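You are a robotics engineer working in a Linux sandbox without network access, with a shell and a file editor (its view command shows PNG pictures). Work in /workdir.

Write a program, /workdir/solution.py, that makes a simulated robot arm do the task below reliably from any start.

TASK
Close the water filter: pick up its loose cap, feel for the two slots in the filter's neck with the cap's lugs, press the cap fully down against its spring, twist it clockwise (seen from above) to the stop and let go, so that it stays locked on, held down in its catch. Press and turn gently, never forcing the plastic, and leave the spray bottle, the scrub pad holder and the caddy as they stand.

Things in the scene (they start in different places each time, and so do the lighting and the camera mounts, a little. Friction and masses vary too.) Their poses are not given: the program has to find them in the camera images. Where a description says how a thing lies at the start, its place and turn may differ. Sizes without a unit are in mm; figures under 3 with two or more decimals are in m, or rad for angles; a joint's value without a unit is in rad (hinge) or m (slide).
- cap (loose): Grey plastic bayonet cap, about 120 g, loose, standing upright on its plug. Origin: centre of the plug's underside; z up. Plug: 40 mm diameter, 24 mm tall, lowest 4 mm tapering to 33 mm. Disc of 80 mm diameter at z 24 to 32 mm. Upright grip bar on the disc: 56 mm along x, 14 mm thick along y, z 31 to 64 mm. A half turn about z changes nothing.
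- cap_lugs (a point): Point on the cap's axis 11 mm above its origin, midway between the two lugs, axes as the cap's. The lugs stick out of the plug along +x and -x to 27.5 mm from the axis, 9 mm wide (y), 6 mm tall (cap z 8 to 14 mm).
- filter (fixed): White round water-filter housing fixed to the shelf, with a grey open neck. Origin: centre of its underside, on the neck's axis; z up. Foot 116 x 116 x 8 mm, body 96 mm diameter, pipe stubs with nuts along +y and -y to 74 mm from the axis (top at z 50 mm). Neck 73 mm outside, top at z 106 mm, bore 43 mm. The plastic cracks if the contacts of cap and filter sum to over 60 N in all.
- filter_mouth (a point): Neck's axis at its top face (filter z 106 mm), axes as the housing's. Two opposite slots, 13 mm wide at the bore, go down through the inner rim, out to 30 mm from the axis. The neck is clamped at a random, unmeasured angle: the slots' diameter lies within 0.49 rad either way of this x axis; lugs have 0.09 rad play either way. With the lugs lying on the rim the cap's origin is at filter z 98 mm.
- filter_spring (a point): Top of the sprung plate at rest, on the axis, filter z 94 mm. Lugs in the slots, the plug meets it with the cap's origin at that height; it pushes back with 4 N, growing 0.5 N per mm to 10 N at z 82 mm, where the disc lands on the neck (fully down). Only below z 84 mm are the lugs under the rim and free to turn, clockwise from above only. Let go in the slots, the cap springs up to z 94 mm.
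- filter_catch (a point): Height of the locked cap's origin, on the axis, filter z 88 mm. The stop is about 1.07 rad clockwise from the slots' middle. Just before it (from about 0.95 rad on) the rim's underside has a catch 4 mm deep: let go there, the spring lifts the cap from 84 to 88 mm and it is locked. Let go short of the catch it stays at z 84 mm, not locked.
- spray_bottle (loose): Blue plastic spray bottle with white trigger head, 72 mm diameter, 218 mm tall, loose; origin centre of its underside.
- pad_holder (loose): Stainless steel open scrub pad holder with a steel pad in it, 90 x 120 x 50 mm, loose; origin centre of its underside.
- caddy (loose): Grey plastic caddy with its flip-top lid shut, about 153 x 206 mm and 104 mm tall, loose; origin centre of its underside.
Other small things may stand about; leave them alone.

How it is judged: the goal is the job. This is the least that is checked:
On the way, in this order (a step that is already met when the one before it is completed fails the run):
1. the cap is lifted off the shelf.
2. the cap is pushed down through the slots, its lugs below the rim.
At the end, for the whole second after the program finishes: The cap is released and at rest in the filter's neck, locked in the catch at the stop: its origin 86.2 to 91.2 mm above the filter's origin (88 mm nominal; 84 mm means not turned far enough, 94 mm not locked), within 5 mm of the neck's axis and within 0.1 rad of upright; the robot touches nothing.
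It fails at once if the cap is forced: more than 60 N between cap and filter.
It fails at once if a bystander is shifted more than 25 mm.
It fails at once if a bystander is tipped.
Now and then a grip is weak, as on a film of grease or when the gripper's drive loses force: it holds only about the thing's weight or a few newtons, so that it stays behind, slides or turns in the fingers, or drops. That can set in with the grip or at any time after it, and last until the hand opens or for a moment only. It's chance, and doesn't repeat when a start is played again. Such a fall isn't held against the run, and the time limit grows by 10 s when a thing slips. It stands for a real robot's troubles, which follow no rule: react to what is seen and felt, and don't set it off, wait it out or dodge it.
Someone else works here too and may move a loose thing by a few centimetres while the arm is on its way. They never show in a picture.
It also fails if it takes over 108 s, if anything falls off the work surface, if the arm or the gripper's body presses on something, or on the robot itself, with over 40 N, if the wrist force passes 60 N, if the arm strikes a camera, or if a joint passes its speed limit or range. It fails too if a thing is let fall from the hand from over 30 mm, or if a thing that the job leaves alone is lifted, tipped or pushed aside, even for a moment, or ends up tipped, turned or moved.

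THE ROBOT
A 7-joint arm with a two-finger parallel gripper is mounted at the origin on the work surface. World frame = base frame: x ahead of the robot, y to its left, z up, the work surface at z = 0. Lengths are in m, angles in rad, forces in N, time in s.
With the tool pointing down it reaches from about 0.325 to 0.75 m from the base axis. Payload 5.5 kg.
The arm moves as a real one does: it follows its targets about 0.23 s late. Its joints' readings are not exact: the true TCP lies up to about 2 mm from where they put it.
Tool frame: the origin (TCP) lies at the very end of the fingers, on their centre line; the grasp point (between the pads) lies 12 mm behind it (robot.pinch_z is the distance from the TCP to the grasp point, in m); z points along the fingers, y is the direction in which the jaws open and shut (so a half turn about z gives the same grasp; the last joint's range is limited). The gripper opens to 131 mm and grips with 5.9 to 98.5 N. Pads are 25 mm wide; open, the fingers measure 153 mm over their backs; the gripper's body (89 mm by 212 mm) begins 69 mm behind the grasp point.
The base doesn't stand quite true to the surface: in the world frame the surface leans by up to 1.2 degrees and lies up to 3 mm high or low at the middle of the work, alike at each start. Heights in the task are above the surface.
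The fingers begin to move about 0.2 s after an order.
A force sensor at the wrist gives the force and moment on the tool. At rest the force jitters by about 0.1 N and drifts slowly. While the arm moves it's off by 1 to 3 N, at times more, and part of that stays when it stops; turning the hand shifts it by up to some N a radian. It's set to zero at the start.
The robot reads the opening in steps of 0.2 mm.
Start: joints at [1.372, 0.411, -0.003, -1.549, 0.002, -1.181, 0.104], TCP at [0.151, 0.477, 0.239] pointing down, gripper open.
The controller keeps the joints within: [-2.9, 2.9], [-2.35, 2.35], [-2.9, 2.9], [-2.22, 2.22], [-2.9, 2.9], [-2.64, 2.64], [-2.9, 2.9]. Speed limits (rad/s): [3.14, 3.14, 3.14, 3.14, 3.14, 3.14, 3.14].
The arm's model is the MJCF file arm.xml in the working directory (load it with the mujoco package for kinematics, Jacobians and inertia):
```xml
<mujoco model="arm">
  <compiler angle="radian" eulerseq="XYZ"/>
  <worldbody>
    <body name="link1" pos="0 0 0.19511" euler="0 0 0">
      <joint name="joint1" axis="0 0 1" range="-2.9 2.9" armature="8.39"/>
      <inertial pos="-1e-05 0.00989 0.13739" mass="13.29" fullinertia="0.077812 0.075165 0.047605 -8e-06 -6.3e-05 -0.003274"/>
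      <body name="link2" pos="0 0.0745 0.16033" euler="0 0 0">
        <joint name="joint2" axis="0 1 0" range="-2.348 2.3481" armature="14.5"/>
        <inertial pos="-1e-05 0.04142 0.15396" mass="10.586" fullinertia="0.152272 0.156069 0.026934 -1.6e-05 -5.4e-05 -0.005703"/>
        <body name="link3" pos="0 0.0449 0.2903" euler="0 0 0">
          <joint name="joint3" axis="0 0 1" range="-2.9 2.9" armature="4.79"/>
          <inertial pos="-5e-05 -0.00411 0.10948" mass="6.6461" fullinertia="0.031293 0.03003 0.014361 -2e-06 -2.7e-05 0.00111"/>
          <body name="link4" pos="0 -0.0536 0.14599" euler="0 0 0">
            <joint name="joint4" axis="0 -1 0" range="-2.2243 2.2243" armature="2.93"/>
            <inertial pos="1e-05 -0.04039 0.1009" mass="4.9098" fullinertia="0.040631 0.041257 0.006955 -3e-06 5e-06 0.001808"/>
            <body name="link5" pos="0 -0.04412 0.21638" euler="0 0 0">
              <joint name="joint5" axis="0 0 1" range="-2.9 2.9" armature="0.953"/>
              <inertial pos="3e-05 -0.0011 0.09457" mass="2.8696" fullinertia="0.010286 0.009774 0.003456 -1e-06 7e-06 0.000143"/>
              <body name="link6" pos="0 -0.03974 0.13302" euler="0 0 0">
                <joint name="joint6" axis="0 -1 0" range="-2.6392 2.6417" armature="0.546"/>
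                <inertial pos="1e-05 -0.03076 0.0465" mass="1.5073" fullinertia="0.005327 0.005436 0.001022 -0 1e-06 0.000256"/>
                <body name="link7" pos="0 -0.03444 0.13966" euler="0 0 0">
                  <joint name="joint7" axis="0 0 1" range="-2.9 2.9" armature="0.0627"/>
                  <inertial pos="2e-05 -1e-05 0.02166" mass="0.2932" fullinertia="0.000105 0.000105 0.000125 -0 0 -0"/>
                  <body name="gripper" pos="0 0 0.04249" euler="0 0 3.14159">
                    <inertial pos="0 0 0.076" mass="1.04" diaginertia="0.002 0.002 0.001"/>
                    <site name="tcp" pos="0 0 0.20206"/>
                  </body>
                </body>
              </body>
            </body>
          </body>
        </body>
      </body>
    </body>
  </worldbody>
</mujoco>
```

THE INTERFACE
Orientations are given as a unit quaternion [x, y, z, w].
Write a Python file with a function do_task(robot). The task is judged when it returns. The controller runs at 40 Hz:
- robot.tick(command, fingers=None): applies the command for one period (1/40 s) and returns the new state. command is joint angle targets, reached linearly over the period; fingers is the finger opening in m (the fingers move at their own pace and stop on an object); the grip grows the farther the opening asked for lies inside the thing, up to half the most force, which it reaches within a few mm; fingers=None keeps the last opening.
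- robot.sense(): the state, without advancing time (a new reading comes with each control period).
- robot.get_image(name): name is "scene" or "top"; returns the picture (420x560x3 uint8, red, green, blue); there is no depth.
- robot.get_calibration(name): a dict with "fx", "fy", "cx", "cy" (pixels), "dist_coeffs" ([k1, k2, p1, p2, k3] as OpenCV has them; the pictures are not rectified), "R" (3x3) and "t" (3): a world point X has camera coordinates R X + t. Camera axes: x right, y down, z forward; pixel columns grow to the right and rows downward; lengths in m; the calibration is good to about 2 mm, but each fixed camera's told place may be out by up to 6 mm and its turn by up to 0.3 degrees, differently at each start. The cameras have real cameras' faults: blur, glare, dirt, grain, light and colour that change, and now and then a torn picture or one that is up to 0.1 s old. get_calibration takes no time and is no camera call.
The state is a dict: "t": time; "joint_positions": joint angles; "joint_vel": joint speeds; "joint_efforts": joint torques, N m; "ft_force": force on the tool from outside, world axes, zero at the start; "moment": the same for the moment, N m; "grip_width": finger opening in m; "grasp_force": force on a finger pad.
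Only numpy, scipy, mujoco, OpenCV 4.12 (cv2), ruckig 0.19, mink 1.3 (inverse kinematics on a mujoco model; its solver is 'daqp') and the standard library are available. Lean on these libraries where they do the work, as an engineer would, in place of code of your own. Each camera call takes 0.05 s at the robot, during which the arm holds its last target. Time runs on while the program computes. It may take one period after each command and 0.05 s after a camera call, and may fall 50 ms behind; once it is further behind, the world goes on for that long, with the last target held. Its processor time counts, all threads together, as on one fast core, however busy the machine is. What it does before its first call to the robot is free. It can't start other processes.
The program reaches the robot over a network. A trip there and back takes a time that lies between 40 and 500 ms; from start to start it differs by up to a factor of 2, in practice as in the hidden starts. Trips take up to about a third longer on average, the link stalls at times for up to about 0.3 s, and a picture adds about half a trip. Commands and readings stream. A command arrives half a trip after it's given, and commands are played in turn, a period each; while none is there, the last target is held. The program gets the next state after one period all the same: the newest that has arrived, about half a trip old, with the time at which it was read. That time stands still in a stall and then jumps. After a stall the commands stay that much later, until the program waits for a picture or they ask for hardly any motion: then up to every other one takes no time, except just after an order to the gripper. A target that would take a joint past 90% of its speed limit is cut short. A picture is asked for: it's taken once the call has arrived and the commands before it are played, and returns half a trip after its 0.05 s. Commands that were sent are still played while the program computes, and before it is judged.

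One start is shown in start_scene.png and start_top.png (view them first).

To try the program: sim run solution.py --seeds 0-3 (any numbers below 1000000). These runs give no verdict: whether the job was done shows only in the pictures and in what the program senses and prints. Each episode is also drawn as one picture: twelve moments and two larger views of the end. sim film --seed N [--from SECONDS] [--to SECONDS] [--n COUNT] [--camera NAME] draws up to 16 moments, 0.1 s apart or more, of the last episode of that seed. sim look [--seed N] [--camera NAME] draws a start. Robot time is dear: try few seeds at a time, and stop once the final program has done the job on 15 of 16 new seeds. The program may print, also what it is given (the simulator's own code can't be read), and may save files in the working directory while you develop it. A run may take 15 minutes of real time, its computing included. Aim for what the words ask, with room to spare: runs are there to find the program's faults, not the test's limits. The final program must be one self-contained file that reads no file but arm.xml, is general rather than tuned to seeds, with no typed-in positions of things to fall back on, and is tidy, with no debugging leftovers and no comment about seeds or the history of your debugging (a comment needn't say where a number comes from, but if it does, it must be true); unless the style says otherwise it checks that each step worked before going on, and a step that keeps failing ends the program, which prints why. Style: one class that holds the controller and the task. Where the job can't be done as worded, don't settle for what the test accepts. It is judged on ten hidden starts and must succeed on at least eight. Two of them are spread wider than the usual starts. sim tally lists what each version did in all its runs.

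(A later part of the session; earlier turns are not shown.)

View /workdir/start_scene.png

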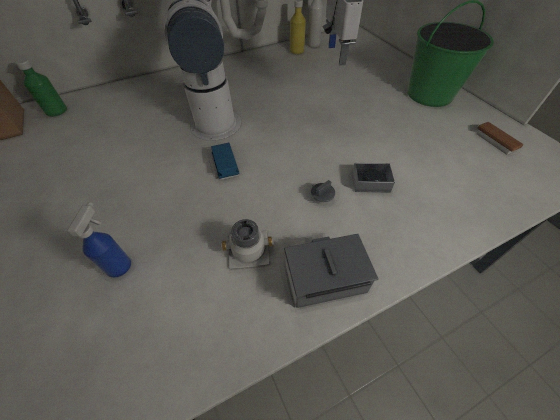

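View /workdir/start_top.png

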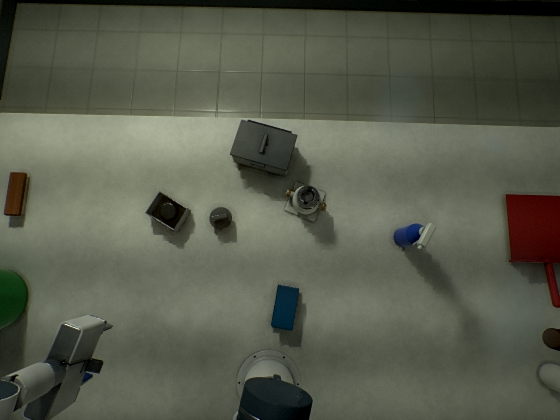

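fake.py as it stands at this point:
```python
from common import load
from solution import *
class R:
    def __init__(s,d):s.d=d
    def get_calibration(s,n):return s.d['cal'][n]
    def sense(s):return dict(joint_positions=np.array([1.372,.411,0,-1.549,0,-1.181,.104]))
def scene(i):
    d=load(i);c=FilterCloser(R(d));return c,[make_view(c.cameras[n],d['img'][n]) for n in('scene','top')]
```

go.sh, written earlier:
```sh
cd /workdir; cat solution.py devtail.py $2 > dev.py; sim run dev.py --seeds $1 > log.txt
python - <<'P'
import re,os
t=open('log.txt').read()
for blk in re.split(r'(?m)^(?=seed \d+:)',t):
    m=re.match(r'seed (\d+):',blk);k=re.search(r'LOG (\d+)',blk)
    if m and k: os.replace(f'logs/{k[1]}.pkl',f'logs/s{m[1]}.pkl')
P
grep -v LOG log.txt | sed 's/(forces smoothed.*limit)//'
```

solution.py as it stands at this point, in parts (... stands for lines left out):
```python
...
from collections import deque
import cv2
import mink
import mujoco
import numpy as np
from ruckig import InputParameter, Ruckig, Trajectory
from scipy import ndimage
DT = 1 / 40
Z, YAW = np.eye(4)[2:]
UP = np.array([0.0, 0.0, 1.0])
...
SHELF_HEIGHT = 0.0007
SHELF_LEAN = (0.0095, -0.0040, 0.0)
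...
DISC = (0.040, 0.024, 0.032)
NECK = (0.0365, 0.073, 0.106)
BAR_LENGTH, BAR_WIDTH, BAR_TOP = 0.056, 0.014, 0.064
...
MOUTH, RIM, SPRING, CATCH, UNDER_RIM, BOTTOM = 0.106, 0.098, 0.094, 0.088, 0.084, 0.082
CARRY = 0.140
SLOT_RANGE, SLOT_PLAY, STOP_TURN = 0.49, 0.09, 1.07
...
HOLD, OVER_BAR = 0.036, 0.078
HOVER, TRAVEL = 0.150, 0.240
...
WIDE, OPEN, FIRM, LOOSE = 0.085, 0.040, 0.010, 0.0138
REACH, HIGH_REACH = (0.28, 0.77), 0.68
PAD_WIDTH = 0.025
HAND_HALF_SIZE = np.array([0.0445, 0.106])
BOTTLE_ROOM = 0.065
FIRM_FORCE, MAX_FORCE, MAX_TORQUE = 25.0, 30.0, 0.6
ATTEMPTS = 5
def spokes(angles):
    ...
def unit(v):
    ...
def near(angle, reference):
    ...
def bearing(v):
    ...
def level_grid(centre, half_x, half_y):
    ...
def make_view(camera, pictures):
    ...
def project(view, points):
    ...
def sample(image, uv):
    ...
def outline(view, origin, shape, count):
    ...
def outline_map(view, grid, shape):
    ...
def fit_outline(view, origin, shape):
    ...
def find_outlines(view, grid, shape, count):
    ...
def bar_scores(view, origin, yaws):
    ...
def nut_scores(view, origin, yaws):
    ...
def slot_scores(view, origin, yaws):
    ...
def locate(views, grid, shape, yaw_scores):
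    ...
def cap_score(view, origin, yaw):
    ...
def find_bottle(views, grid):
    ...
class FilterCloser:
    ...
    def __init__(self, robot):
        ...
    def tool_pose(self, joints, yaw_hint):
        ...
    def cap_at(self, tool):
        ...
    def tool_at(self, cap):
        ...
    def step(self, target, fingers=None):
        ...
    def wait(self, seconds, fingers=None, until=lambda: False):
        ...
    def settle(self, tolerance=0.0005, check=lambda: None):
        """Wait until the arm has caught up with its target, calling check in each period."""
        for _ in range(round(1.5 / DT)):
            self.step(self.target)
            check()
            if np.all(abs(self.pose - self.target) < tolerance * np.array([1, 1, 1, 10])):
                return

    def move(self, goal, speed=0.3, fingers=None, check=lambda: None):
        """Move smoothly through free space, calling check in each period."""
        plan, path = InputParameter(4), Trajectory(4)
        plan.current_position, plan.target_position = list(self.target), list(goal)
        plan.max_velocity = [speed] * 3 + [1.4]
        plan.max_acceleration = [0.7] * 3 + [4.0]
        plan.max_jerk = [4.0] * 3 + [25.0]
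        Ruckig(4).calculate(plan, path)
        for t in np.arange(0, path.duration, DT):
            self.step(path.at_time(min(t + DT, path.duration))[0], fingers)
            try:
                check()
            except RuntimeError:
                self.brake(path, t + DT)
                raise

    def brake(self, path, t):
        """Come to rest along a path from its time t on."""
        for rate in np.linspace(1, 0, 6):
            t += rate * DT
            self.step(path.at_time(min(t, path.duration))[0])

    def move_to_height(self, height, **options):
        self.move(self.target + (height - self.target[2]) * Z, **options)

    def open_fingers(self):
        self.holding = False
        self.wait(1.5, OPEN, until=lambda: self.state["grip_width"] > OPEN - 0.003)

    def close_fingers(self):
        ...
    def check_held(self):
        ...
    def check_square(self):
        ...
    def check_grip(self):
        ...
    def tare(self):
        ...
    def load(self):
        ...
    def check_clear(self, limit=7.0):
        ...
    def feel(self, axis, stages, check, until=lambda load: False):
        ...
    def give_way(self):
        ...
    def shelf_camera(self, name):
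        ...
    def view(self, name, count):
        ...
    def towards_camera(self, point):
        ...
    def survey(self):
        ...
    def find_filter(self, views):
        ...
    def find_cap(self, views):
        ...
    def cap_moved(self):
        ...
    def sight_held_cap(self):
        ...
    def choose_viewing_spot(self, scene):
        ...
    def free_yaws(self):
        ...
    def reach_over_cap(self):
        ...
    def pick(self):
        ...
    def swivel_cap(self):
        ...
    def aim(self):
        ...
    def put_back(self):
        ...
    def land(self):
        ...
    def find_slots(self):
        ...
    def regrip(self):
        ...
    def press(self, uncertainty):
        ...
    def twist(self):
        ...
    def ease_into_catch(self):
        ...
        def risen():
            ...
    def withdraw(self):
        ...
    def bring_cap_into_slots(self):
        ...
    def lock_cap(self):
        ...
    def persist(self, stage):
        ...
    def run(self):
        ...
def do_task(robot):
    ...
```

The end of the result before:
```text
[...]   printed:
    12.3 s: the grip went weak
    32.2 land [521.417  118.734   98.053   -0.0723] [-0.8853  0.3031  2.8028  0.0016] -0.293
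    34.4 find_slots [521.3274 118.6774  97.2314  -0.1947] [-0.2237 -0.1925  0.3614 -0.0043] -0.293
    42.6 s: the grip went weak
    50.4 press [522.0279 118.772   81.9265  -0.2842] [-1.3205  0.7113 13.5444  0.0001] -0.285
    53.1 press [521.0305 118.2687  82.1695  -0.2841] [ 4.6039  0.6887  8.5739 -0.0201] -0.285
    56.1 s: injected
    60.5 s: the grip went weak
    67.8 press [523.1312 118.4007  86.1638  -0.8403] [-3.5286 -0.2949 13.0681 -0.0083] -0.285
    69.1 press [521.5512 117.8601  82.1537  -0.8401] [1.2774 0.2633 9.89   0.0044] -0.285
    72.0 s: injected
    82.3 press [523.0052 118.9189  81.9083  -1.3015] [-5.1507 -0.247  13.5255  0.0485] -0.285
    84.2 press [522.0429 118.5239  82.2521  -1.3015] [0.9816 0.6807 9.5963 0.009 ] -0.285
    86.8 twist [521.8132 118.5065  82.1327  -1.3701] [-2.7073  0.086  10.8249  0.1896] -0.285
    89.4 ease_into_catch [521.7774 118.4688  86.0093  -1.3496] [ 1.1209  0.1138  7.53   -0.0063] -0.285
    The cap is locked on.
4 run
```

```bash
cd /workdir; python - <<'E'
import pickle,numpy as np
for s,a,b in((1,15,24),(2,19,36),(3,10,20),(3,39,46),(3,58,64)):
  L=pickle.load(open(f'logs/s{s}.pkl','rb'))['L'];p=None;print()
  for tag,r in L:
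    k=(round(r[13]*1e3,1) if r[13]<.0145 else 'open',round(r[14]/3)*3)
    if k!=p and a<r[0]<b:print(s,round(r[0],2),tag[-34:],*k,round(r[7]*1e3),r[9:12].round(1))
    p=k
E
```

```text

1 15.48 bring_cap_into_slots/put_back/move 14.0 18 58 [-0.2  0.   0. ]
1 15.5 bring_cap_into_slots/put_back/move 14.0 9 58 [-0.2 -0.  -0.1]
1 17.12 o_slots/put_back/open_fingers/wait open 0 36 [-0.6  0.3  0.6]
1 17.81 _cap_into_slots/close_fingers/wait 14.1 0 36 [-0.4  0.4  1.5]
1 17.83 _cap_into_slots/close_fingers/wait 13.8 48 36 [-0.4  0.6  1.8]
1 18.02 into_slots/aim/move_to_height/move 13.8 27 36 [-0.4  0.9  5. ]
1 18.05 into_slots/aim/move_to_height/move 14.0 15 36 [-0.1  0.6  3.4]
1 18.08 lots/aim/move_to_height/move/brake 14.0 12 36 [0.2 0.4 2.7]
1 18.16 lots/aim/move_to_height/move/brake 14.0 9 36 [ 0.2 -0.3  2.4]
1 18.62 ing_cap_into_slots/put_back/settle 13.8 48 36 [ 0.1 -0.3  2. ]
1 19.85 o_slots/put_back/open_fingers/wait 14.0 9 37 [-0.1 -0.4 -0.2]
1 19.88 o_slots/put_back/open_fingers/wait 14.0 6 37 [-0.1 -0.3 -0.2]
1 20.2 o_slots/put_back/open_fingers/wait open 0 37 [-0.3 -0.1  0.5]
1 20.88 _cap_into_slots/close_fingers/wait 13.8 48 37 [-0.3 -0.5  0.8]

2 20.99 bring_cap_into_slots/put_back/move 14.0 12 58 [-0.1 -0.1  0.1]
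2 21.02 bring_cap_into_slots/put_back/move 14.0 9 58 [-0.1  0.2  0.2]
2 22.64 o_slots/put_back/open_fingers/wait open 0 36 [-0.1 -0.3  1.3]
2 23.32 _cap_into_slots/close_fingers/wait 13.8 45 36 [-0.1 -0.   1.7]
2 23.35 _cap_into_slots/close_fingers/wait 13.8 48 36 [-0.2  0.2  2.9]
2 23.62 into_slots/aim/move_to_height/move 13.8 27 36 [-0.4  0.7  5.6]
2 23.65 into_slots/aim/move_to_height/move 14.0 18 36 [0.4 0.9 4.3]
2 23.68 lots/aim/move_to_height/move/brake 14.0 15 36 [0.6 0.9 3.8]
2 26.18 o_slots/put_back/open_fingers/wait open 0 36 [ 0.2 -0.   2.7]
2 26.98 _cap_into_slots/close_fingers/wait 13.8 48 36 [-0.9 -0.3  1.4]
2 28.64 sist/bring_cap_into_slots/aim/move 13.8 36 172 [ 0.5 -0.1  0.6]
2 28.67 sist/bring_cap_into_slots/aim/move 14.0 15 172 [ 0.6 -0.3  0.7]
2 28.7 ring_cap_into_slots/aim/move/brake 14.0 9 173 [ 0.6 -0.4  0.8]
2 28.75 ring_cap_into_slots/aim/move/brake 13.8 48 174 [0.5 0.2 0.5]
2 34.6 bring_cap_into_slots/put_back/move 14.0 6 58 [ 0.2  0.2 -0.1]
2 35.65 ing_cap_into_slots/put_back/settle 14.0 9 40 [-1.3  0.5  4.9]
2 35.67 ing_cap_into_slots/put_back/settle 14.0 6 40 [-2.7  0.5 10.9]

3 11.94 into_slots/pick/close_fingers/wait 14.0 6 36 [-0.2  0.  -0.2]
3 11.97 into_slots/pick/close_fingers/wait 13.8 48 36 [-0.2 -0.  -0.1]
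3 12.14 into_slots/pick/close_fingers/wait 13.8 36 36 [-0.2  0.1  0. ]
3 12.17 into_slots/aim/move_to_height/move 14.0 24 36 [-0.1 -0.   0.1]
3 12.19 lots/aim/move_to_height/move/brake 14.0 21 36 [-0.1 -0.   0.1]
3 12.92 o_slots/put_back/open_fingers/wait 14.3 0 36 [ 0.2  0.1 -1.3]
3 12.95 o_slots/put_back/open_fingers/wait open 0 36 [ 0.1 -0.  -0.9]
3 13.69 _cap_into_slots/close_fingers/wait 13.8 48 36 [ 0.1  0.2 -0.8]

3 40.39 lock_cap/regrip/close_fingers/wait 13.8 45 130 [-0.5  0.1  1.4]
3 40.42 lock_cap/regrip/close_fingers/wait 13.8 48 130 [-0.5 -0.1  1.2]
3 42.58 persist/lock_cap/press/_feel/feel 13.8 33 124 [0.3 0.4 5.5]
3 42.6 persist/lock_cap/press/_feel/feel 14.0 24 124 [-0.   0.6  4.5]
3 42.66 persist/lock_cap/regrip/wait 14.0 21 124 [0.2 0.6 4.8]
3 43.35 /lock_cap/regrip/open_fingers/wait open 3 122 [-0.3 -0.9  5.7]
3 44.25 persist/lock_cap/regrip/settle open 0 125 [-0.8 -0.6  4.4]
3 45.22 lock_cap/regrip/close_fingers/wait 13.8 45 130 [-0.8 -0.3  1.2]
3 45.25 lock_cap/regrip/close_fingers/wait 13.8 48 130 [-0.7 -0.3  1.1]

3 58.82 lock_cap/regrip/close_fingers/wait open 9 124 [-1.6 -1.1  2.2]
3 58.84 lock_cap/regrip/close_fingers/wait 13.8 48 124 [-1.9 -1.2  1.3]
3 60.48 persist/lock_cap/press/_feel/feel 14.0 21 124 [-3.9 -1.4  3.5]
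3 60.51 persist/lock_cap/regrip/wait 14.0 12 124 [-3.5 -1.7  2.4]
3 60.53 persist/lock_cap/regrip/wait 14.0 9 124 [-2.9 -1.9  2.3]
3 61.06 /lock_cap/regrip/open_fingers/wait 13.8 48 122 [1.3 1.1 2.3]
3 61.19 /lock_cap/regrip/open_fingers/wait open 0 122 [0.3 0.5 2.9]
3 63.48 lock_cap/regrip/close_fingers/wait 13.8 45 124 [ 1.1  1.2 -2.1]
3 63.5 lock_cap/regrip/close_fingers/wait 13.8 48 124 [ 2.1  1.8 -1.4]
```

```bash
cd /workdir; python - <<'E'
s=open('solution.py').read()
def rep(a,b):
    global s
    assert s.count(a)==1,a
    s=s.replace(a,b)
i=s.index("    def move(self");j=s.index("    def move_to_height")
s=s[:i]+'''    def move(self, goal, speed=0.3, fingers=None, check=lambda: None):
        """Move smoothly through free space, around the base. If check raises, brake along the path first."""
        plan, path = InputParameter(4), Trajectory(4)
        plan.current_position, plan.target_position = ([np.hypot(*p[:2]), bearing(p), *p[2:]] for p in (self.target, goal))
        per_metre = np.array([1, 1 / max(plan.current_position[0], plan.target_position[0]), 1])
        plan.max_velocity = [*speed * per_metre, 1.4]
        plan.max_acceleration = [*0.7 * per_metre, 4.0]
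        plan.max_jerk = [*4.0 * per_metre, 25.0]
        Ruckig(4).calculate(plan, path)

        def pose_at(t):
            radius, azimuth, height, yaw = path.at_time(min(t, path.duration))[0]
            return np.r_[radius * spokes(azimuth)[:2], height, yaw]

        for t in np.arange(0, path.duration, DT) + DT:
            self.step(pose_at(t), fingers)
            try:
                check()
            except RuntimeError:
                for later in t + DT * np.cumsum(np.linspace(1, 0, 6)):
                    self.step(pose_at(later))
                raise

'''+s[j:]
open('solution.py','w').write(s)
E
python - <<'E'
from fake import *
class S(R):
    q=np.array([1.372,.411,0,-1.549,0,-1.181,.104]);v=0;m=0
    def tick(s,q,f):
        s.v=max(s.v,abs(q-s.q).max()*40);s.q=q.copy();s.m=max(s.m,abs(q[6]));return dict(joint_positions=s.q,ft_force=np.zeros(3),moment=np.zeros(3))
for r,az,yaw in[(.75,0,0),(.75,-.4,-1.5),(.73,.4,1.2),(.33,0,0),(.34,-.7,-2.2),(.33,.7,1.2),(.4,-.9,1.3),(.3,0,0)]:
    rb=S(load(0));c=FilterCloser(rb);p=r*spokes(az)[:2];h=p-.03*spokes(c.towards_camera(np.r_[p,0]))[:2];e=0
    for g in([*(h*min(1,.68/np.linalg.norm(h))),TRAVEL,yaw],[*h,HOVER,yaw],[*p,HOVER,yaw],[*p,HOLD,yaw],[*p,.176,yaw],[*p,.12,az-1.47],[*p,.12,az-2.62],[*p,.208,az-2.62],c.home):
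        c.move(np.array(g));e=max(e,abs(c.pose-c.target).max())
    print(r,az,'speed',round(rb.v,2),'q7',round(rb.m,2),'err',round(e,4),rb.q.round(2))
E
sed -n 1,50p solution.py; sed -n '/^class/,$p' solution.py; awk 'length>120{print FNR}' solution.py
```

```text
0.75 0 speed 1.4 q7 2.68 err 0.0 [ 1.37  0.4   0.   -1.56 -0.   -1.17  0.11]
0.75 -0.4 speed 1.4 q7 2.68 err 0.0 [ 1.37  0.4   0.   -1.56 -0.   -1.17  0.11]
0.73 0.4 speed 1.4 q7 2.69 err 0.0 [ 1.37  0.4   0.   -1.56 -0.   -1.17  0.11]
0.33 0 speed 1.4 q7 2.76 err 0.0 [ 1.37  0.4   0.   -1.56 -0.   -1.17  0.11]
0.34 -0.7 speed 1.4 q7 2.75 err 0.0 [ 1.37  0.4   0.   -1.56 -0.   -1.17  0.11]
0.33 0.7 speed 1.4 q7 2.77 err 0.0 [ 1.37  0.4   0.   -1.56 -0.   -1.17  0.11]
0.4 -0.9 speed 1.4 q7 2.73 err 0.0 [ 1.37  0.4   0.   -1.56 -0.   -1.17  0.11]
0.3 0 speed 1.4 q7 2.77 err 0.0 [ 1.37  0.4   0.   -1.56 -0.   -1.17  0.11]
"""Lock a bayonet cap onto a water filter.

The cameras find the cap, the neck and its slots. The held cap is then seen over the neck, which
cancels the camera's offset. The rim, the slots, the bottom, the stop and the catch are found by touch.

Lengths are in m and in the shelf's frame. A pose is (x, y, z, yaw) with the tool pointing down.
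"""
from collections import deque

import cv2
import mink
import mujoco
import numpy as np
from ruckig import InputParameter, Ruckig, Trajectory
from scipy import ndimage

DT = 1 / 40
Z, YAW = np.eye(4)[2:]
UP = np.array([0.0, 0.0, 1.0])

# The shelf in the robot's base frame, measured by touching it with the fingertips.
SHELF_HEIGHT = 0.0007
SHELF_LEAN = (0.0095, -0.0040, 0.0)

# Round outlines: radius, bottom, top.
DISC = (0.040, 0.024, 0.032)
NECK = (0.0365, 0.073, 0.106)
BAR_LENGTH, BAR_WIDTH, BAR_TOP = 0.056, 0.014, 0.064

# Heights of the cap's origin over the filter's.
MOUTH, RIM, SPRING, CATCH, UNDER_RIM, BOTTOM = 0.106, 0.098, 0.094, 0.088, 0.084, 0.082
CARRY = 0.140
SLOT_RANGE, SLOT_PLAY, STOP_TURN = 0.49, 0.09, 1.07

# Heights of the fingertips: over the origin of the cap they take, and over the shelf.
HOLD, OVER_BAR = 0.036, 0.078
HOVER, TRAVEL = 0.150, 0.240

# Finger openings. LOOSE lets the bar slide between the pads when it is pushed.
WIDE, OPEN, FIRM, LOOSE = 0.085, 0.040, 0.010, 0.0138

REACH, HIGH_REACH = (0.28, 0.77), 0.68
PAD_WIDTH = 0.025
HAND_HALF_SIZE = np.array([0.0445, 0.106])
BOTTLE_ROOM = 0.065
FIRM_FORCE, MAX_FORCE, MAX_TORQUE = 25.0, 30.0, 0.6
ATTEMPTS = 5


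def spokes(angles):
class FilterCloser:
    """The arm's controller and the task. A step that fails raises RuntimeError with the reason."""

    def __init__(self, robot):
        self.robot = robot
        self.model = mujoco.MjModel.from_xml_path("arm.xml")
        self.data = mujoco.MjData(self.model)
        self.ik = mink.Configuration(self.model)
        self.tool_task = mink.FrameTask("tcp", "site", position_cost=1.0, orientation_cost=1.0)
        self.elbow_task = mink.PostureTask(self.model, cost=[0, 0, 3e-3, 0, 0, 0, 0])
        self.elbow_task.set_target(np.zeros(7))
        self.limits = [mink.ConfigurationLimit(self.model, min_distance_from_limits=0.05)]
        self.shelf = mink.SE3.from_rotation_and_translation(mink.SO3.exp(np.array(SHELF_LEAN)), SHELF_HEIGHT * UP)
        self.lean = self.shelf.rotation().as_matrix()
        self.cameras = {name: self.shelf_camera(name) for name in ("scene", "top")}
        self.work_area = level_grid((0.54, 0.0, 0.0), 0.30, 0.54)

        self.state = robot.sense()
        self.ik.update(self.state["joint_positions"])
        self.target = self.home = self.pose = self.tool_pose(self.ik.q, 0.0)
        self.readings = deque([np.zeros(4)], maxlen=8)
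        self.tares = [(self.home[3], np.zeros(4))]
        self.drift_per_turn = (0j, 0.0)

        self.filter = self.filter_in_scene = self.filter_yaw = self.slot_yaw = None
        self.cap = self.cap_in_scene = self.cap_yaw = None
        self.least_cap_score = 1.0
        self.bottle = self.viewing_spot = None
        self.neck = None  # the neck's x and y as the arm must aim at it
        self.pick_pose = None
        self.holding = False
        self.offset, self.hold = 0.0, HOLD  # the held cap's origin: along the bar, and below the fingertips

    # Arm and gripper

    def tool_pose(self, joints, yaw_hint):
        self.data.qpos[:] = joints
        mujoco.mj_kinematics(self.model, self.data)
        yaw = bearing(self.lean.T @ self.data.site_xmat[0].reshape(3, 3)[:, 0])
        yaw += 2 * np.pi * round((yaw_hint - yaw) / (2 * np.pi))
        return np.r_[self.lean.T @ (self.data.site_xpos[0] - self.shelf.translation()), yaw]

    def cap_at(self, tool):
        return tool + np.r_[self.offset * spokes(tool[3]) - self.hold * UP, 0]

    def tool_at(self, cap):
        return cap - np.r_[self.offset * spokes(cap[3]) - self.hold * UP, 0]

    def step(self, target, fingers=None):
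        """Command a tool pose for one period and take in the new readings."""
        self.target = np.array(target, float)
        rotation = mink.SO3.from_z_radians(target[3]) @ mink.SO3.from_x_radians(np.pi)
        self.tool_task.set_target(self.shelf @ mink.SE3.from_rotation_and_translation(rotation, self.target[:3]))
        for _ in range(2):
            change = mink.solve_ik(self.ik, [self.tool_task, self.elbow_task], 1.0, "daqp", 1e-8, limits=self.limits)
            self.ik.integrate_inplace(change, 1.0)
        self.state = self.robot.tick(self.ik.q, fingers)
        self.pose = self.tool_pose(self.state["joint_positions"], target[3])
        self.readings.append(np.r_[self.state["ft_force"], self.state["moment"][2]])

    def wait(self, seconds, fingers=None, until=lambda: False):
        for _ in range(round(seconds / DT)):
            self.step(self.target, fingers)
            if until():
                return

    def settle(self, tolerance=0.0005, check=lambda: None):
        """Wait until the arm has caught up with its target, calling check in each period."""
        for _ in range(round(1.5 / DT)):
            self.step(self.target)
            check()
            if np.all(abs(self.pose - self.target) < tolerance * np.array([1, 1, 1, 10])):
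                return

    def move(self, goal, speed=0.3, fingers=None, check=lambda: None):
        """Move smoothly through free space, around the base. If check raises, brake along the path first."""
        plan, path = InputParameter(4), Trajectory(4)
        plan.current_position, plan.target_position = ([np.hypot(*p[:2]), bearing(p), *p[2:]] for p in (self.target, goal))
        per_metre = np.array([1, 1 / max(plan.current_position[0], plan.target_position[0]), 1])
        plan.max_velocity = [*speed * per_metre, 1.4]
        plan.max_acceleration = [*0.7 * per_metre, 4.0]
        plan.max_jerk = [*4.0 * per_metre, 25.0]
        Ruckig(4).calculate(plan, path)

        def pose_at(t):
            radius, azimuth, height, yaw = path.at_time(min(t, path.duration))[0]
            return np.r_[radius * spokes(azimuth)[:2], height, yaw]

        for t in np.arange(0, path.duration, DT) + DT:
            self.step(pose_at(t), fingers)
            try:
                check()
            except RuntimeError:
                for later in t + DT * np.cumsum(np.linspace(1, 0, 6)):
                    self.step(pose_at(later))
                raise

    def move_to_height(self, height, **options):
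        self.move(self.target + (height - self.target[2]) * Z, **options)

    def open_fingers(self):
        self.holding = False
        self.wait(1.5, OPEN, until=lambda: self.state["grip_width"] > OPEN - 0.003)

    def close_fingers(self):
        """Close on the bar; returns whether it lies flat between the pads."""
        self.wait(2.0, FIRM, until=lambda: self.state["grip_width"] < BAR_WIDTH + 0.0005)
        self.wait(0.2)
        if self.state["grip_width"] < BAR_WIDTH - 0.002:
            raise RuntimeError("the fingers closed on nothing")
        self.holding = self.state["grip_width"] < BAR_WIDTH + 0.001
        return self.holding

    def check_held(self):
        if self.state["grip_width"] < BAR_WIDTH - 0.002:
            self.holding = False
            raise RuntimeError("the cap slipped out of the fingers")

    def check_square(self):
        self.check_held()
        if self.state["grip_width"] > BAR_WIDTH + 0.0015:
            raise RuntimeError("the cap turned in the fingers")

    def check_grip(self):
        self.check_square()
        if self.state["grasp_force"] < FIRM_FORCE:
            raise RuntimeError("the grip went weak")

    # Touch

    def tare(self):
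        """Zero the load, with the hand at rest and touching nothing."""
        self.wait(0.2)
        self.tares.append((self.pose[3], np.mean(self.readings, 0)))
        # The sensor's sideways offset turns with the hand, and its torque offset grows with the yaw.
        yaws, loads = (np.array(column) for column in zip(*self.tares))
        turn, swing = np.exp(1j * yaws) - np.exp(1j * yaws).mean(), yaws - yaws.mean()
        self.drift_per_turn = (np.vdot(turn, loads[:, 0] + 1j * loads[:, 1]) / (np.vdot(turn, turn) + 1e-3),
                               swing @ loads[:, 3] / (swing @ swing + 1e-3))

    @property
    def load(self):
        """The force on the hand and the torque about the vertical, since the last tare."""
        yaw, zero = self.tares[-1]
        sideways = self.drift_per_turn[0] * (np.exp(1j * self.pose[3]) - np.exp(1j * yaw))
        torque = self.drift_per_turn[1] * (self.pose[3] - yaw)
        return np.mean(list(self.readings)[-2:], 0) - zero - [sideways.real, sideways.imag, 0, torque]

    def check_clear(self, limit=7.0):
        if self.load[2] > limit:
            raise RuntimeError("the hand came down on something")

    def feel(self, axis, stages, check, until=lambda load: False):
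        """Move the held cap along Z, or about its own axis, giving way to sideways forces.

        stages is a list of (goal, speed), of which those already passed are skipped; check is called in
        each period. As soon as until(load) holds, the target is put back to the cap's measured pose
        along the axis and that pose is returned. Returns None if the last goal is reached first.
        """
        cap = self.cap_at(self.target)
        way = np.sign(stages[-1][0] - cap @ axis)
        for goal, speed in stages:
            while way * (goal - cap @ axis) > 1e-9:
                cap += np.clip(goal - cap @ axis, -speed * DT, speed * DT) * axis
                cap[:2] += self.give_way()
                self.step(self.tool_at(cap))
                check()
                if until(self.load):
                    touch = self.cap_at(self.pose)
                    self.step(self.tool_at(cap + (touch - cap) @ axis * axis))
                    return touch
                if np.linalg.norm(self.load[:3]) > MAX_FORCE or abs(self.load[3]) > MAX_TORQUE:
                    self.step(self.pose)
                    raise RuntimeError("the cap is jammed")
        return None

    def give_way(self):
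        """One period's sideways step away from a wall. Joint friction may hold the arm 2 mm behind."""
        load = self.load
        push = np.hypot(*load[:2])
        excess = push - 1.5 - 0.3 * abs(load[2])
        if excess <= 0 or (self.target - self.pose)[:2] @ load[:2] > 0.002 * push:
            return 0.0
        return DT * min(0.0004 * excess, 0.002) * load[:2] / push

    # Sight

    def shelf_camera(self, name):
        camera = dict(self.robot.get_calibration(name))
        rotation = np.asarray(camera["R"])
        camera["R"], camera["t"] = rotation @ self.lean, camera["t"] + rotation @ self.shelf.translation()
        camera["eye"] = -camera["R"].T @ camera["t"]
        return camera

    def view(self, name, count):
        return make_view(self.cameras[name], [self.robot.get_image(name) for _ in range(count)])

    def towards_camera(self, point):
        return bearing(self.cameras["scene"]["eye"] - point)

    def survey(self):
        """With the arm out of the way, find the filter (once), the bottle and the cap."""
        views = [self.view("scene", 3), self.view("top", 3)]
        if self.filter is None:
            self.find_filter(views)
        self.bottle = find_bottle(views, self.work_area)
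        self.viewing_spot = self.choose_viewing_spot(views[0])
        self.find_cap(views)

    def find_filter(self, views):
        score, origins, yaw = locate(views, self.work_area, NECK, nut_scores)
        if score < 0.95:
            raise RuntimeError("the filter is not to be seen")
        self.filter_in_scene, self.filter = origins[0], origins.mean(0)
        yaws = yaw + np.linspace(-1, 1, 65) * (SLOT_RANGE + 0.15)
        slots = yaws[sum(slot_scores(v, p, yaws) for v, p in zip(views, origins)).argmax()]
        # Of the two equal grips, take the one that leaves the last joint room for the whole twist.
        self.slot_yaw = near(slots, bearing(self.filter) + 0.1)
        self.filter_yaw = near(yaw, self.slot_yaw)

    def find_cap(self, views):
        """Find the cap standing on the shelf or, after a slip there, sitting in the neck."""
        places = [self.work_area]
        if self.neck is not None:
            places.append(level_grid(self.filter + (RIM + SPRING) / 2 * UP, 0.02, 0.02))
        score, origins, yaw = max((locate(views, grid, DISC, bar_scores) for grid in places), key=lambda m: m[0])
        if score < self.least_cap_score:
            raise RuntimeError("the cap is not to be seen standing upright")
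        if not REACH[0] < np.linalg.norm(origins[0][:2]) < REACH[1]:
            raise RuntimeError("the cap is out of reach")
        # After a slip the cap may have tipped over: nothing may then pass for it that looks less like it.
        self.least_cap_score = max(1.15, 0.82 * score)
        self.cap, self.cap_in_scene, self.cap_yaw = origins.mean(0), origins[0], yaw
        if self.cap[2] > 0:
            self.cap[:2] = self.neck

    def cap_moved(self):
        """Look past the hand: the cap's shift and new yaw if it is clearly not where it was, else None."""
        view = self.view("scene", 1)
        score, origins, yaw = locate([view], level_grid(self.cap_in_scene, 0.08, 0.08), DISC, bar_scores)
        stay = cap_score(view, self.cap_in_scene, self.cap_yaw)
        if score < max(0.75, stay + 0.2) or np.linalg.norm(origins[0] - self.cap_in_scene) < 0.005:
            return None
        return origins[0] - self.cap_in_scene, yaw

    def sight_held_cap(self):
        """Where the scene camera sees the cap, less where it would be if centred in the hand."""
        expected = self.target[:3] - HOLD * UP
        grid = level_grid(expected + self.filter_in_scene - self.filter, 0.02, 0.02)
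        origin, score = find_outlines(self.view("scene", 2), grid, DISC, 1)[0]
        if score < 0.35:
            raise RuntimeError("the cap is not to be seen upright in the hand")
        return (origin - expected)[:2]

    def choose_viewing_spot(self, scene):
        """A place near the filter where the scene camera will see the held cap against the bare shelf."""
        spots = level_grid(self.filter, 0.16, 0.16)[::4, ::4].reshape(-1, 3)
        ring = np.concatenate([r * spokes(np.linspace(0, 2 * np.pi, 24)) for r in (0.03, 0.042, 0.054)])
        behind = sample(scene["log"], project(scene, spots[:, None] + ring + (CARRY + DISC[1]) * UP))
        cost = behind.std(1) + 0.3 * (behind.max() - behind.mean(1)) + np.linalg.norm(spots - self.filter, axis=1)
        cost += abs(np.linalg.norm(spots, axis=1) - 0.53) > 0.15
        if self.bottle is not None:
            cost += np.linalg.norm(spots - self.bottle, axis=1) < 0.17
        return spots[cost.argmin()]

    # Fetching the cap

    def free_yaws(self):
        """The range of hand yaws at the cap that keeps the gripper's body off the bottle."""
        half_turn = np.linspace(-np.pi / 2, np.pi / 2, 361)
        if self.bottle is None:
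            return half_turn + self.towards_camera(self.cap)
        to_bottle = (self.bottle - self.cap) * [1, 1, 0]
        yaws = bearing(to_bottle) + half_turn
        local = np.linalg.norm(to_bottle) * spokes(half_turn)[:, :2]
        gap = np.linalg.norm(np.maximum(abs(local) - HAND_HALF_SIZE, 0), axis=1)
        if gap.min() > BOTTLE_ROOM:
            return half_turn + self.towards_camera(self.cap)
        return yaws[gap >= min(BOTTLE_ROOM, gap.max() - 0.008)]

    def reach_over_cap(self):
        """Bring the open fingers just over the bar, following the cap if it is moved on the way."""
        doubted = False
        for _ in range(5):
            yaws = self.free_yaws()
            skews = abs(near(self.cap_yaw, yaws) - yaws)
            yaw, skew = yaws[skews.argmin()], skews.min()
            opening = min(BAR_LENGTH * np.sin(skew) + 0.062, WIDE)
            hover = np.r_[self.cap[:2] - 0.03 * spokes(self.towards_camera(self.cap))[:2], HOVER + self.cap[2], yaw]
            if np.linalg.norm((hover - self.target)[:2]) > 0.1:
                inward = min(1.0, HIGH_REACH / np.linalg.norm(hover[:2]))
                self.move(np.r_[inward * hover[:2], TRAVEL, yaw], fingers=opening)
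            self.move(hover, fingers=opening)
            self.wait(0.2)
            on_shelf = self.cap[2] == 0
            moved = on_shelf and self.cap_moved()
            if moved:
                shift, self.cap_yaw = moved
                self.cap, self.cap_in_scene = self.cap + shift, self.cap_in_scene + shift
                continue
            self.move(np.r_[self.cap[:2], hover[2:]])
            self.move_to_height(self.cap[2] + OVER_BAR)
            self.wait(0.2)
            if doubted or not on_shelf or not self.cap_moved():
                return
            # The fingers hide part of the cap from here, so measure the change from higher up.
            doubted = True
            self.move_to_height(HOVER)
        raise RuntimeError("the cap keeps moving")

    def pick(self):
        """Take the cap by its bar."""
        for _ in range(3):
            self.reach_over_cap()
            self.tare()
            self.move_to_height(self.cap[2] + HOLD, speed=0.05, check=self.check_clear)
            self.settle(0.001)
            if self.close_fingers():
                break
            self.swivel_cap()
        else:
            raise RuntimeError("the bar does not come to lie flat between the pads")
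        if self.cap[2] == 0:
            self.pick_pose = self.target

    def swivel_cap(self):
        """Turn a cap held by the bar's corners towards the yaws that the bottle leaves free, and let go."""
        yaws = self.free_yaws()
        skew = near(self.cap_yaw, self.target[3]) - self.target[3]
        turn = np.clip(self.target[3] - skew, yaws[0], yaws[-1]) - self.target[3]
        self.move(self.target + turn * YAW)
        self.settle(0.002)
        self.cap_yaw += turn
        self.wait(0.8, WIDE)
        self.move_to_height(HOVER + self.cap[2])

    def aim(self):
        """Lift the cap and show it to the scene camera at two yaws, to tell the camera's error from the grip's."""
        self.offset, self.hold = 0.0, HOLD
        self.move_to_height(CARRY + HOLD, speed=0.2, check=self.check_grip)
        facing = self.towards_camera(self.viewing_spot)
        design, sightings = [], []
        for yaw in sorted((facing - 0.6, facing + 0.6), key=lambda a: abs(a - self.target[3])):
            self.move(np.r_[self.viewing_spot[:2], CARRY + HOLD, yaw], check=self.check_grip)
            self.settle(check=self.check_grip)
            self.tare()
            self.check_grip()
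            sightings.append(self.sight_held_cap())
            design.append(np.c_[np.eye(2), spokes(yaw)[:2]])
        design, sightings = np.vstack(design), np.hstack(sightings)
        fit = np.linalg.lstsq(design, sightings)[0]
        camera_error, self.offset = fit[:2], fit[2]
        # A cap that hangs low looks nearer to this camera than the two cameras' difference accounts for.
        nearer = (camera_error - (self.filter_in_scene - self.filter)[:2]) @ spokes(facing)[:2]
        if nearer > 0.012 or abs(design @ fit - sightings).max() > 0.0025 or abs(self.offset) > 0.018:
            raise RuntimeError("the cap has shifted in the fingers")
        self.neck = self.filter_in_scene[:2] - camera_error

    def put_back(self):
        """Stand the cap where it was picked and let go, however far it has slid down the fingers."""
        if np.linalg.norm((self.target - self.pick_pose)[:2]) > 0.003:
            self.move_to_height(CARRY + HOLD, speed=0.1, check=self.check_held)
            self.move(self.pick_pose + CARRY * Z, check=self.check_held)
        self.move_to_height(min(self.target[2], BAR_TOP + 0.004), speed=0.15, check=self.check_held)
        self.settle(0.001, check=self.check_held)
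        # Creep until the fingertips are below the standing cap's top: from there on it cannot leave them.
        if self.target[2] > BAR_TOP - 0.006:
            self.tare()
            if self.feel(Z, [(BAR_TOP - 0.006 - self.hold, 0.0035)], self.check_held, lambda load: load[2] > 3) is not None:
                self.open_fingers()
        if self.holding and self.state["grasp_force"] > FIRM_FORCE:
            self.wait(0.1, LOOSE)
        self.move(self.pick_pose, speed=0.02)
        self.settle(0.001)
        self.open_fingers()

    # Fitting the cap

    def land(self):
        """Lower the plug into the bore until the lugs lie on the rim, a little short of the slots."""
        yaw = self.slot_yaw + 0.22
        self.move(self.tool_at(np.r_[self.neck, CARRY, yaw]), check=self.check_grip)
        self.settle(0.002, check=self.check_grip)
        # The slow descent starts high, in case the cap has slid down the fingers unnoticed.
        self.move_to_height(MOUTH + 0.015 + self.hold, check=self.check_held)
        self.settle(check=self.check_held)
        for _ in range(4):
            self.tare()
            stages = [(MOUTH + 0.001, 0.0035), (RIM + 0.001, 0.0025), (SPRING - 0.006, 0.001)]
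            touch = self.feel(Z, stages, self.check_square, lambda load: load[2] > 2.5)
            if touch is None:
                raise RuntimeError("the cap met nothing at the neck")
            self.wait(0.4)
            # Even on a flat face, the arm's own give drags the cap outwards a little.
            push = self.load[:2] + 0.2 * self.load[2] * unit(self.neck)
            on_flat = np.linalg.norm(push) < max(2.0, 0.35 * self.load[2])
            if on_flat and touch[2] < MOUTH - 0.002:
                self.hold += touch[2] - RIM
                return
            if on_flat:
                break
            # The plug's taper is on the bore's edge: the higher it touches, the farther off it is.
            miss = np.clip(0.0015 + 0.8 * (touch[2] - (MOUTH - 0.004)), 0.0015, 0.0035)
            self.neck = touch[:2] + miss * unit(push)
            self.move_to_height(touch[2] + 0.007 + self.hold, check=self.check_square)
            self.settle(0.004)
            self.move(self.tool_at(np.r_[self.neck, touch[2] + 0.003, yaw]), check=self.check_square)
            self.settle(0.001)
        raise RuntimeError("the plug does not enter the bore")

    def find_slots(self):
        """Turn the lugs over the rim under a light load until they drop, and lower them into the slots."""
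        ends = [self.slot_yaw - 0.3, self.slot_yaw + 0.3] + [self.filter_yaw + s * (SLOT_RANGE + 0.2) for s in (1, -1)]
        for end in ends:
            for _ in range(3):
                way = np.sign(end - self.target[3])
                self.step(self.target + (RIM - 0.0004 + self.hold - self.target[2]) * Z)
                drop = self.feel(YAW, [(end, 0.1)], self.check_square,
                                 lambda load: load[2] < 1.5 or -way * load[3] > 0.25)
                if drop is None:
                    break
                at_far_wall = -way * self.load[3] > 0.2
                middle = drop[3] + way * (-SLOT_PLAY if at_far_wall else SLOT_PLAY)
                self.feel(YAW, [(middle, 0.3)], self.check_held)
                touch = self.feel(Z, [(SPRING - 0.002, 0.002)], self.check_held, lambda load: load[2] > 10)
                if touch is None:
                    self.slot_yaw = middle
                    return
                self.hold += touch[2] - RIM
        raise RuntimeError("the lugs find no slots")

    def regrip(self):
        """Let the cap rest in the neck and grip it afresh on its axis, so that the last joint alone turns it.

        Returns how much lower than believed the cap may be sitting.
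        """
        self.wait(0.3)
        lag = np.arcsin(np.clip((self.state["grip_width"] - BAR_WIDTH) / PAD_WIDTH, 0, 1))
        turned = self.slot_yaw - self.pose[3]
        highest = SPRING if turned - lag < 0.25 else CATCH
        lowest = SPRING if turned < 0.03 else UNDER_RIM
        yaw = min(self.pose[3] + lag + 0.02, self.slot_yaw)
        self.open_fingers()
        self.offset, self.hold = 0.0, HOLD
        self.move_to_height(highest + HOLD)
        self.move(np.r_[self.neck, highest + HOLD, yaw])
        self.settle()
        if not self.close_fingers():
            raise RuntimeError("the bar does not come to lie flat between the pads")
        return highest - lowest

    def press(self, uncertainty):
        """Press the cap against its spring until the disc lands on the neck, then take the load off the disc."""
        stages = [(BOTTOM + uncertainty, 0.004), (BOTTOM - 0.014, 0.001)]
        touch = self.feel(Z, stages, self.check_grip, lambda load: load[2] > 13)
        if touch is None or touch[2] > BOTTOM + uncertainty + 0.0015:
            raise RuntimeError("the cap does not go fully down")
        self.hold += touch[2] - BOTTOM
        # The target has to cross some mm of joint friction before the arm follows it back up.
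        lifted = self.feel(Z, [(BOTTOM + 0.0025, 0.01), (BOTTOM + 0.009, 0.0012)], self.check_grip,
                           lambda load: self.cap_at(self.pose)[2] > BOTTOM + 0.00015)
        if lifted is None:
            raise RuntimeError("the cap is stuck at the bottom")
        self.step(self.target + 0.001 * Z)

    def twist(self):
        """Turn the cap clockwise to the stop, and ease off it."""
        stop = self.slot_yaw - STOP_TURN
        stages = [(self.slot_yaw - 0.2, 0.12), (stop + 0.08, 0.35), (stop - 0.25, 0.035)]
        touch = self.feel(YAW, stages, self.check_grip, lambda load: load[3] > 0.17)
        if touch is None or touch[3] > stop + 0.1:
            raise RuntimeError("the cap does not turn to the stop")
        self.feel(YAW, [(touch[3] + 0.02, 0.2)], self.check_grip)

    def ease_into_catch(self):
        """Let the spring lift the cap: only in the catch does it follow the hand this far."""
        def risen():
            return self.cap_at(self.pose)[2] > CATCH - 0.002

        end = self.feel(Z, [(BOTTOM + 0.004, 0.005), (CATCH + 0.008, 0.0025)], self.check_grip,
                        lambda load: load[2] < 1.0 or risen())
        if end is None or not risen() or self.load[2] < 1.0:
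            raise RuntimeError("the cap does not rise into the catch")

    def withdraw(self):
        """Let go, lift the hand away and look whether the cap stayed on the neck."""
        self.open_fingers()
        self.move_to_height(self.target[2] + 0.04, speed=0.08)
        self.move_to_height(CATCH + 0.12)
        self.settle(0.002)
        seat = self.filter_in_scene + CATCH * UP
        for _ in range(3):
            if cap_score(self.view("scene", 2), seat, self.target[3]) > 0.55:
                return
        raise RuntimeError("the cap is not to be seen on the neck")

    # The task

    def bring_cap_into_slots(self):
        if self.holding:
            self.put_back()
            self.close_fingers()
        if not self.holding:
            if not np.array_equal(self.target, self.home):
                self.wait(0.5, min(self.state["grip_width"] + 0.03, WIDE))
                self.move_to_height(max(self.target[2], CARRY + HOLD), speed=0.2)
                self.move(self.home)
                self.settle(0.005)
            self.survey()
            self.pick()
        self.aim()
        self.land()
        self.find_slots()
        self.neck = self.cap_at(self.pose)[:2]

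    def lock_cap(self):
        self.press(uncertainty=self.regrip() + 0.001)
        self.twist()
        self.ease_into_catch()

    def persist(self, stage):
        for _ in range(ATTEMPTS):
            try:
                return stage()
            except RuntimeError as error:
                print(f"{self.state['t']:.1f} s: {error}")
        raise RuntimeError(f"{stage.__name__} failed {ATTEMPTS} times")

    def run(self):
        try:
            self.persist(self.bring_cap_into_slots)
            self.persist(self.lock_cap)
            self.withdraw()
            print("The cap is locked on.")
        except RuntimeError as error:
            print(f"Stopping: {error}.")


def do_task(robot):
    FilterCloser(robot).run()
301
592
```

```bash
cd /workdir; python - <<'E'
s=open('solution.py').read()
def rep(a,b):
    global s
    assert s.count(a)==1,a
    s=s.replace(a,b)
rep("The held cap is then seen over the neck, which\ncancels the camera's offset. The rim, the slots, the bottom, the stop and the catch are found by touch.","The held cap is then shown to the scene camera beside\nthe neck, which cancels that camera's error. The rim, the slots, the bottom, the stop and the catch are\nfound by touch.")
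rep('''    def check_clear(self, limit=7.0):
        if self.load[2] > limit:''','''    def check_clear(self):
        if self.load[2] > 7:''')
rep('''        plan.current_position, plan.target_position = ([np.hypot(*p[:2]), bearing(p), *p[2:]] for p in (self.target, goal))
        per_metre = np.array([1, 1 / max(plan.current_position[0], plan.target_position[0]), 1])
''','''        start, end = ([np.hypot(*p[:2]), bearing(p), *p[2:]] for p in (self.target, goal))
        plan.current_position, plan.target_position = start, end
        per_metre = np.array([1, 1 / max(start[0], end[0]), 1])
''')
rep('''            if self.feel(Z, [(BAR_TOP - 0.006 - self.hold, 0.0035)], self.check_held, lambda load: load[2] > 3) is not None:
''','''            touch = self.feel(Z, [(BAR_TOP - 0.006 - self.hold, 0.0035)], self.check_held, lambda load: load[2] > 3)
            if touch is not None:
''')
rep('''        # A cap that hangs low looks nearer to this camera than the two cameras' difference accounts for.
        nearer = (camera_error - (self.filter_in_scene - self.filter)[:2]) @ spokes(facing)[:2]
        if nearer > 0.012 or abs(design @ fit - sightings).max() > 0.0025 or abs(self.offset) > 0.018:
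''','''        # A cap that hangs low looks too near the camera. If a fresh grip looks the same, the camera is to blame.
        nearer = (camera_error - (self.filter_in_scene - self.filter)[:2]) @ spokes(facing)[:2]
        hangs_low = nearer > 0.012 and abs(nearer - self.seemed_nearer) > 0.003
        self.seemed_nearer = nearer
        if hangs_low or abs(design @ fit - sightings).max() > 0.003 or abs(self.offset) > 0.018:
''')
rep("        self.pick_pose = None\n","        self.seemed_nearer = 0.0\n        self.pick_pose = None\n")
rep('''REACH, HIGH_REACH = (0.28, 0.77), 0.68
PAD_WIDTH = 0.025
HAND_HALF_SIZE = np.array([0.0445, 0.106])
BOTTLE_ROOM = 0.065
FIRM_FORCE, MAX_FORCE, MAX_TORQUE = 25.0, 30.0, 0.6
''','''REACH, HIGH_REACH = (0.28, 0.77), 0.68  # from the base axis: at the shelf, and at the TRAVEL height
PAD_WIDTH = 0.025
HAND_HALF_SIZE = np.array([0.0445, 0.106])
BOTTLE_ROOM = 0.065  # wanted between the bottle's axis and the gripper's body
FIRM_FORCE = 25.0  # the least pad force of a sound grip, N
MAX_FORCE, MAX_TORQUE = 30.0, 0.6  # loads on the cap at which any motion is given up, N and N m
''')
open('solution.py','w').write(s)
E
cat > x2.py <<'E'
def key(s): return {-11:0,15:1,-24:2,11:3,12:3,16:1,-12:0}[round(s.filter[1]*100)]
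def ff(s,v):
    FilterCloser.find_filter(s,v);s.slot_yaw+=[0,.45,-.2,0][key(s)]
def land(s):
    if key(s)==3 and not hasattr(s,'did'): s.did=1;s.neck=s.neck+[.003,.003]
    FilterCloser.land(s)
    if key(s)==0 and not hasattr(s,'did'): s.did=1;s.open_fingers();raise RuntimeError('injected')
def fc(s,v):
    print('cap scores',[round(locate(v,g,DISC,bar_scores)[0],2) for g in(s.work_area,level_grid(s.filter+.096*UP,.02,.02))],s.least_cap_score);FilterCloser.find_cap(s,v)
Dev.find_filter=ff;Dev.land=land;Dev.find_cap=fc
E
bash go.sh 0-3 x2.py | grep -v drawn
```

```text
seed 0: ran (49.58 s, 2.73 s of it while the program computed)
  peaks : {'wrist_N': 5.0, 'joint_speed': 0.53}
  printed:
    cap scores [np.float64(1.41), np.float64(0.76)] 1.0
    11.5 s: the grip went weak
    32.9 land [ 453.5004 -116.8103   97.7542    0.0126] [-0.5069  0.5881  2.842  -0.0017] -0.207
    33.9 s: injected
    cap scores [np.float64(0.86), np.float64(1.14)] 1.1593600362042344
    38.6 s: the cap is not to be seen standing upright
    cap scores [np.float64(0.86), np.float64(1.16)] 1.1593600362042344
    42.0 s: the cap is not to be seen standing upright
    cap scores [np.float64(0.87), np.float64(1.12)] 1.1593600362042344
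    45.4 s: the cap is not to be seen standing upright
    Stopping: bring_cap_into_slots failed 5 times.
seed 1: ran (102.79 s, 0.91 s of it while the program computed)
  peaks : {'wrist_N': 13.52, 'joint_speed': 0.45}
  printed:
    cap scores [np.float64(1.46), np.float64(0.76)] 1.0
    30.7 land [609.8189 151.0934  98.1665   0.7373] [-0.8104  0.1747  2.8785  0.0039] 0.517
    58.6 find_slots [609.1029 151.5803  96.3033   0.1347] [ 1.5097 -0.9545  0.3397  0.0018] 0.517
    69.5 press [610.4527 151.0899  81.9      0.0446] [-1.2141  0.2988 13.2675  0.0113] 0.045
    72.0 press [609.4495 150.6808  82.1513   0.0447] [ 4.051   0.9862  8.8407 -0.0074] 0.045
    78.5 twist [610.6502 151.1202  82.1446  -1.0175] [4.8966 0.7771 7.5839 0.1804] 0.045
    82.0 ease_into_catch [610.52   151.1675  86.0068  -1.0004] [4.4317 1.4118 6.4753 0.035 ] 0.045
    82.0 s: the cap does not rise into the catch
    94.1 press [610.4435 151.1743  82.0159  -0.9805] [-2.2108  0.7456 13.2733 -0.0161] 0.045
    94.7 press [610.1041 151.0406  82.2129  -0.9801] [4.0005 2.0542 9.0728 0.0221] 0.045
    96.2 twist [610.3978 151.1646  82.5857  -1.0133] [5.8688 1.6534 7.4154 0.1802] 0.045
    98.5 ease_into_catch [610.3289 151.2022  86.0605  -0.9932] [4.0636 1.197  6.7343 0.0331] 0.045
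    The cap is locked on.
seed 2: stopped at 108.01 s: out of time (108.01 s, 1.03 s of it while the program computed)
  peaks : {'wrist_N': 13.61, 'joint_speed': 0.44}; upsets: ['cap was moved 19 mm at 5.5 s']
  printed:
    cap scores [np.float64(1.44), np.float64(0.68)] 1.0
    34.4 land [ 402.957  -237.7942   94.0787   -0.2964] [-0.6837  0.3582  3.0763  0.0074] -0.516
    36.8 find_slots [ 402.7891 -237.8703   97.3907   -0.4487] [-0.4898  0.0411  3.9099  0.3425] -0.516
    36.9 s: the cap is jammed
    70.8 land [ 403.3936 -237.439    94.2879   -0.2962] [ 0.6196 -1.1226  2.9376  0.0054] -0.516
    73.1 find_slots [ 403.0299 -237.8048   97.4138   -0.4452] [-0.7949 -3.3018  3.9091  0.3158] -0.516
    73.3 s: the cap is jammed
    101.0 land [ 401.3728 -237.6251  102.1536   -0.296 ] [ 1.4553 -0.2719  2.9158 -0.0107] -0.516
seed 3: ran (67.55 s, 0.97 s of it while the program computed)
  peaks : {'wrist_N': 14.99, 'joint_speed': 0.44}; upsets: ['cap was moved 25 mm at 5.5 s']
  printed:
    cap scores [np.float64(1.44), np.float64(0.51)] 1.0
    28.6 land [523.8221 121.1532 104.1292  -0.0731] [-1.2477 -1.8609  2.8698  0.0053] -0.293
    35.8 land [522.706  118.4548  98.03    -0.0722] [-0.6263 -0.4053  3.148   0.0007] -0.293
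    38.2 find_slots [522.4977 118.7295  97.2143  -0.2016] [ 0.3148 -0.1798 -0.2009 -0.0026] -0.293
    49.3 press [523.2976 117.9033  81.9573  -0.2919] [-0.4665 -0.3967 13.4011 -0.0091] -0.292
    52.3 press [521.5339 117.5061  82.1566  -0.2917] [ 3.8773  0.8229  8.6623 -0.0197] -0.292
    59.5 twist [521.9578 117.7205  82.3695  -1.3763] [-1.6067 -0.5579 10.0684  0.1854] -0.292
    62.9 ease_into_catch [521.5107 117.6118  86.0611  -1.3592] [3.885  0.4378 6.8693 0.0485] -0.292
    The cap is locked on.
4 run
```

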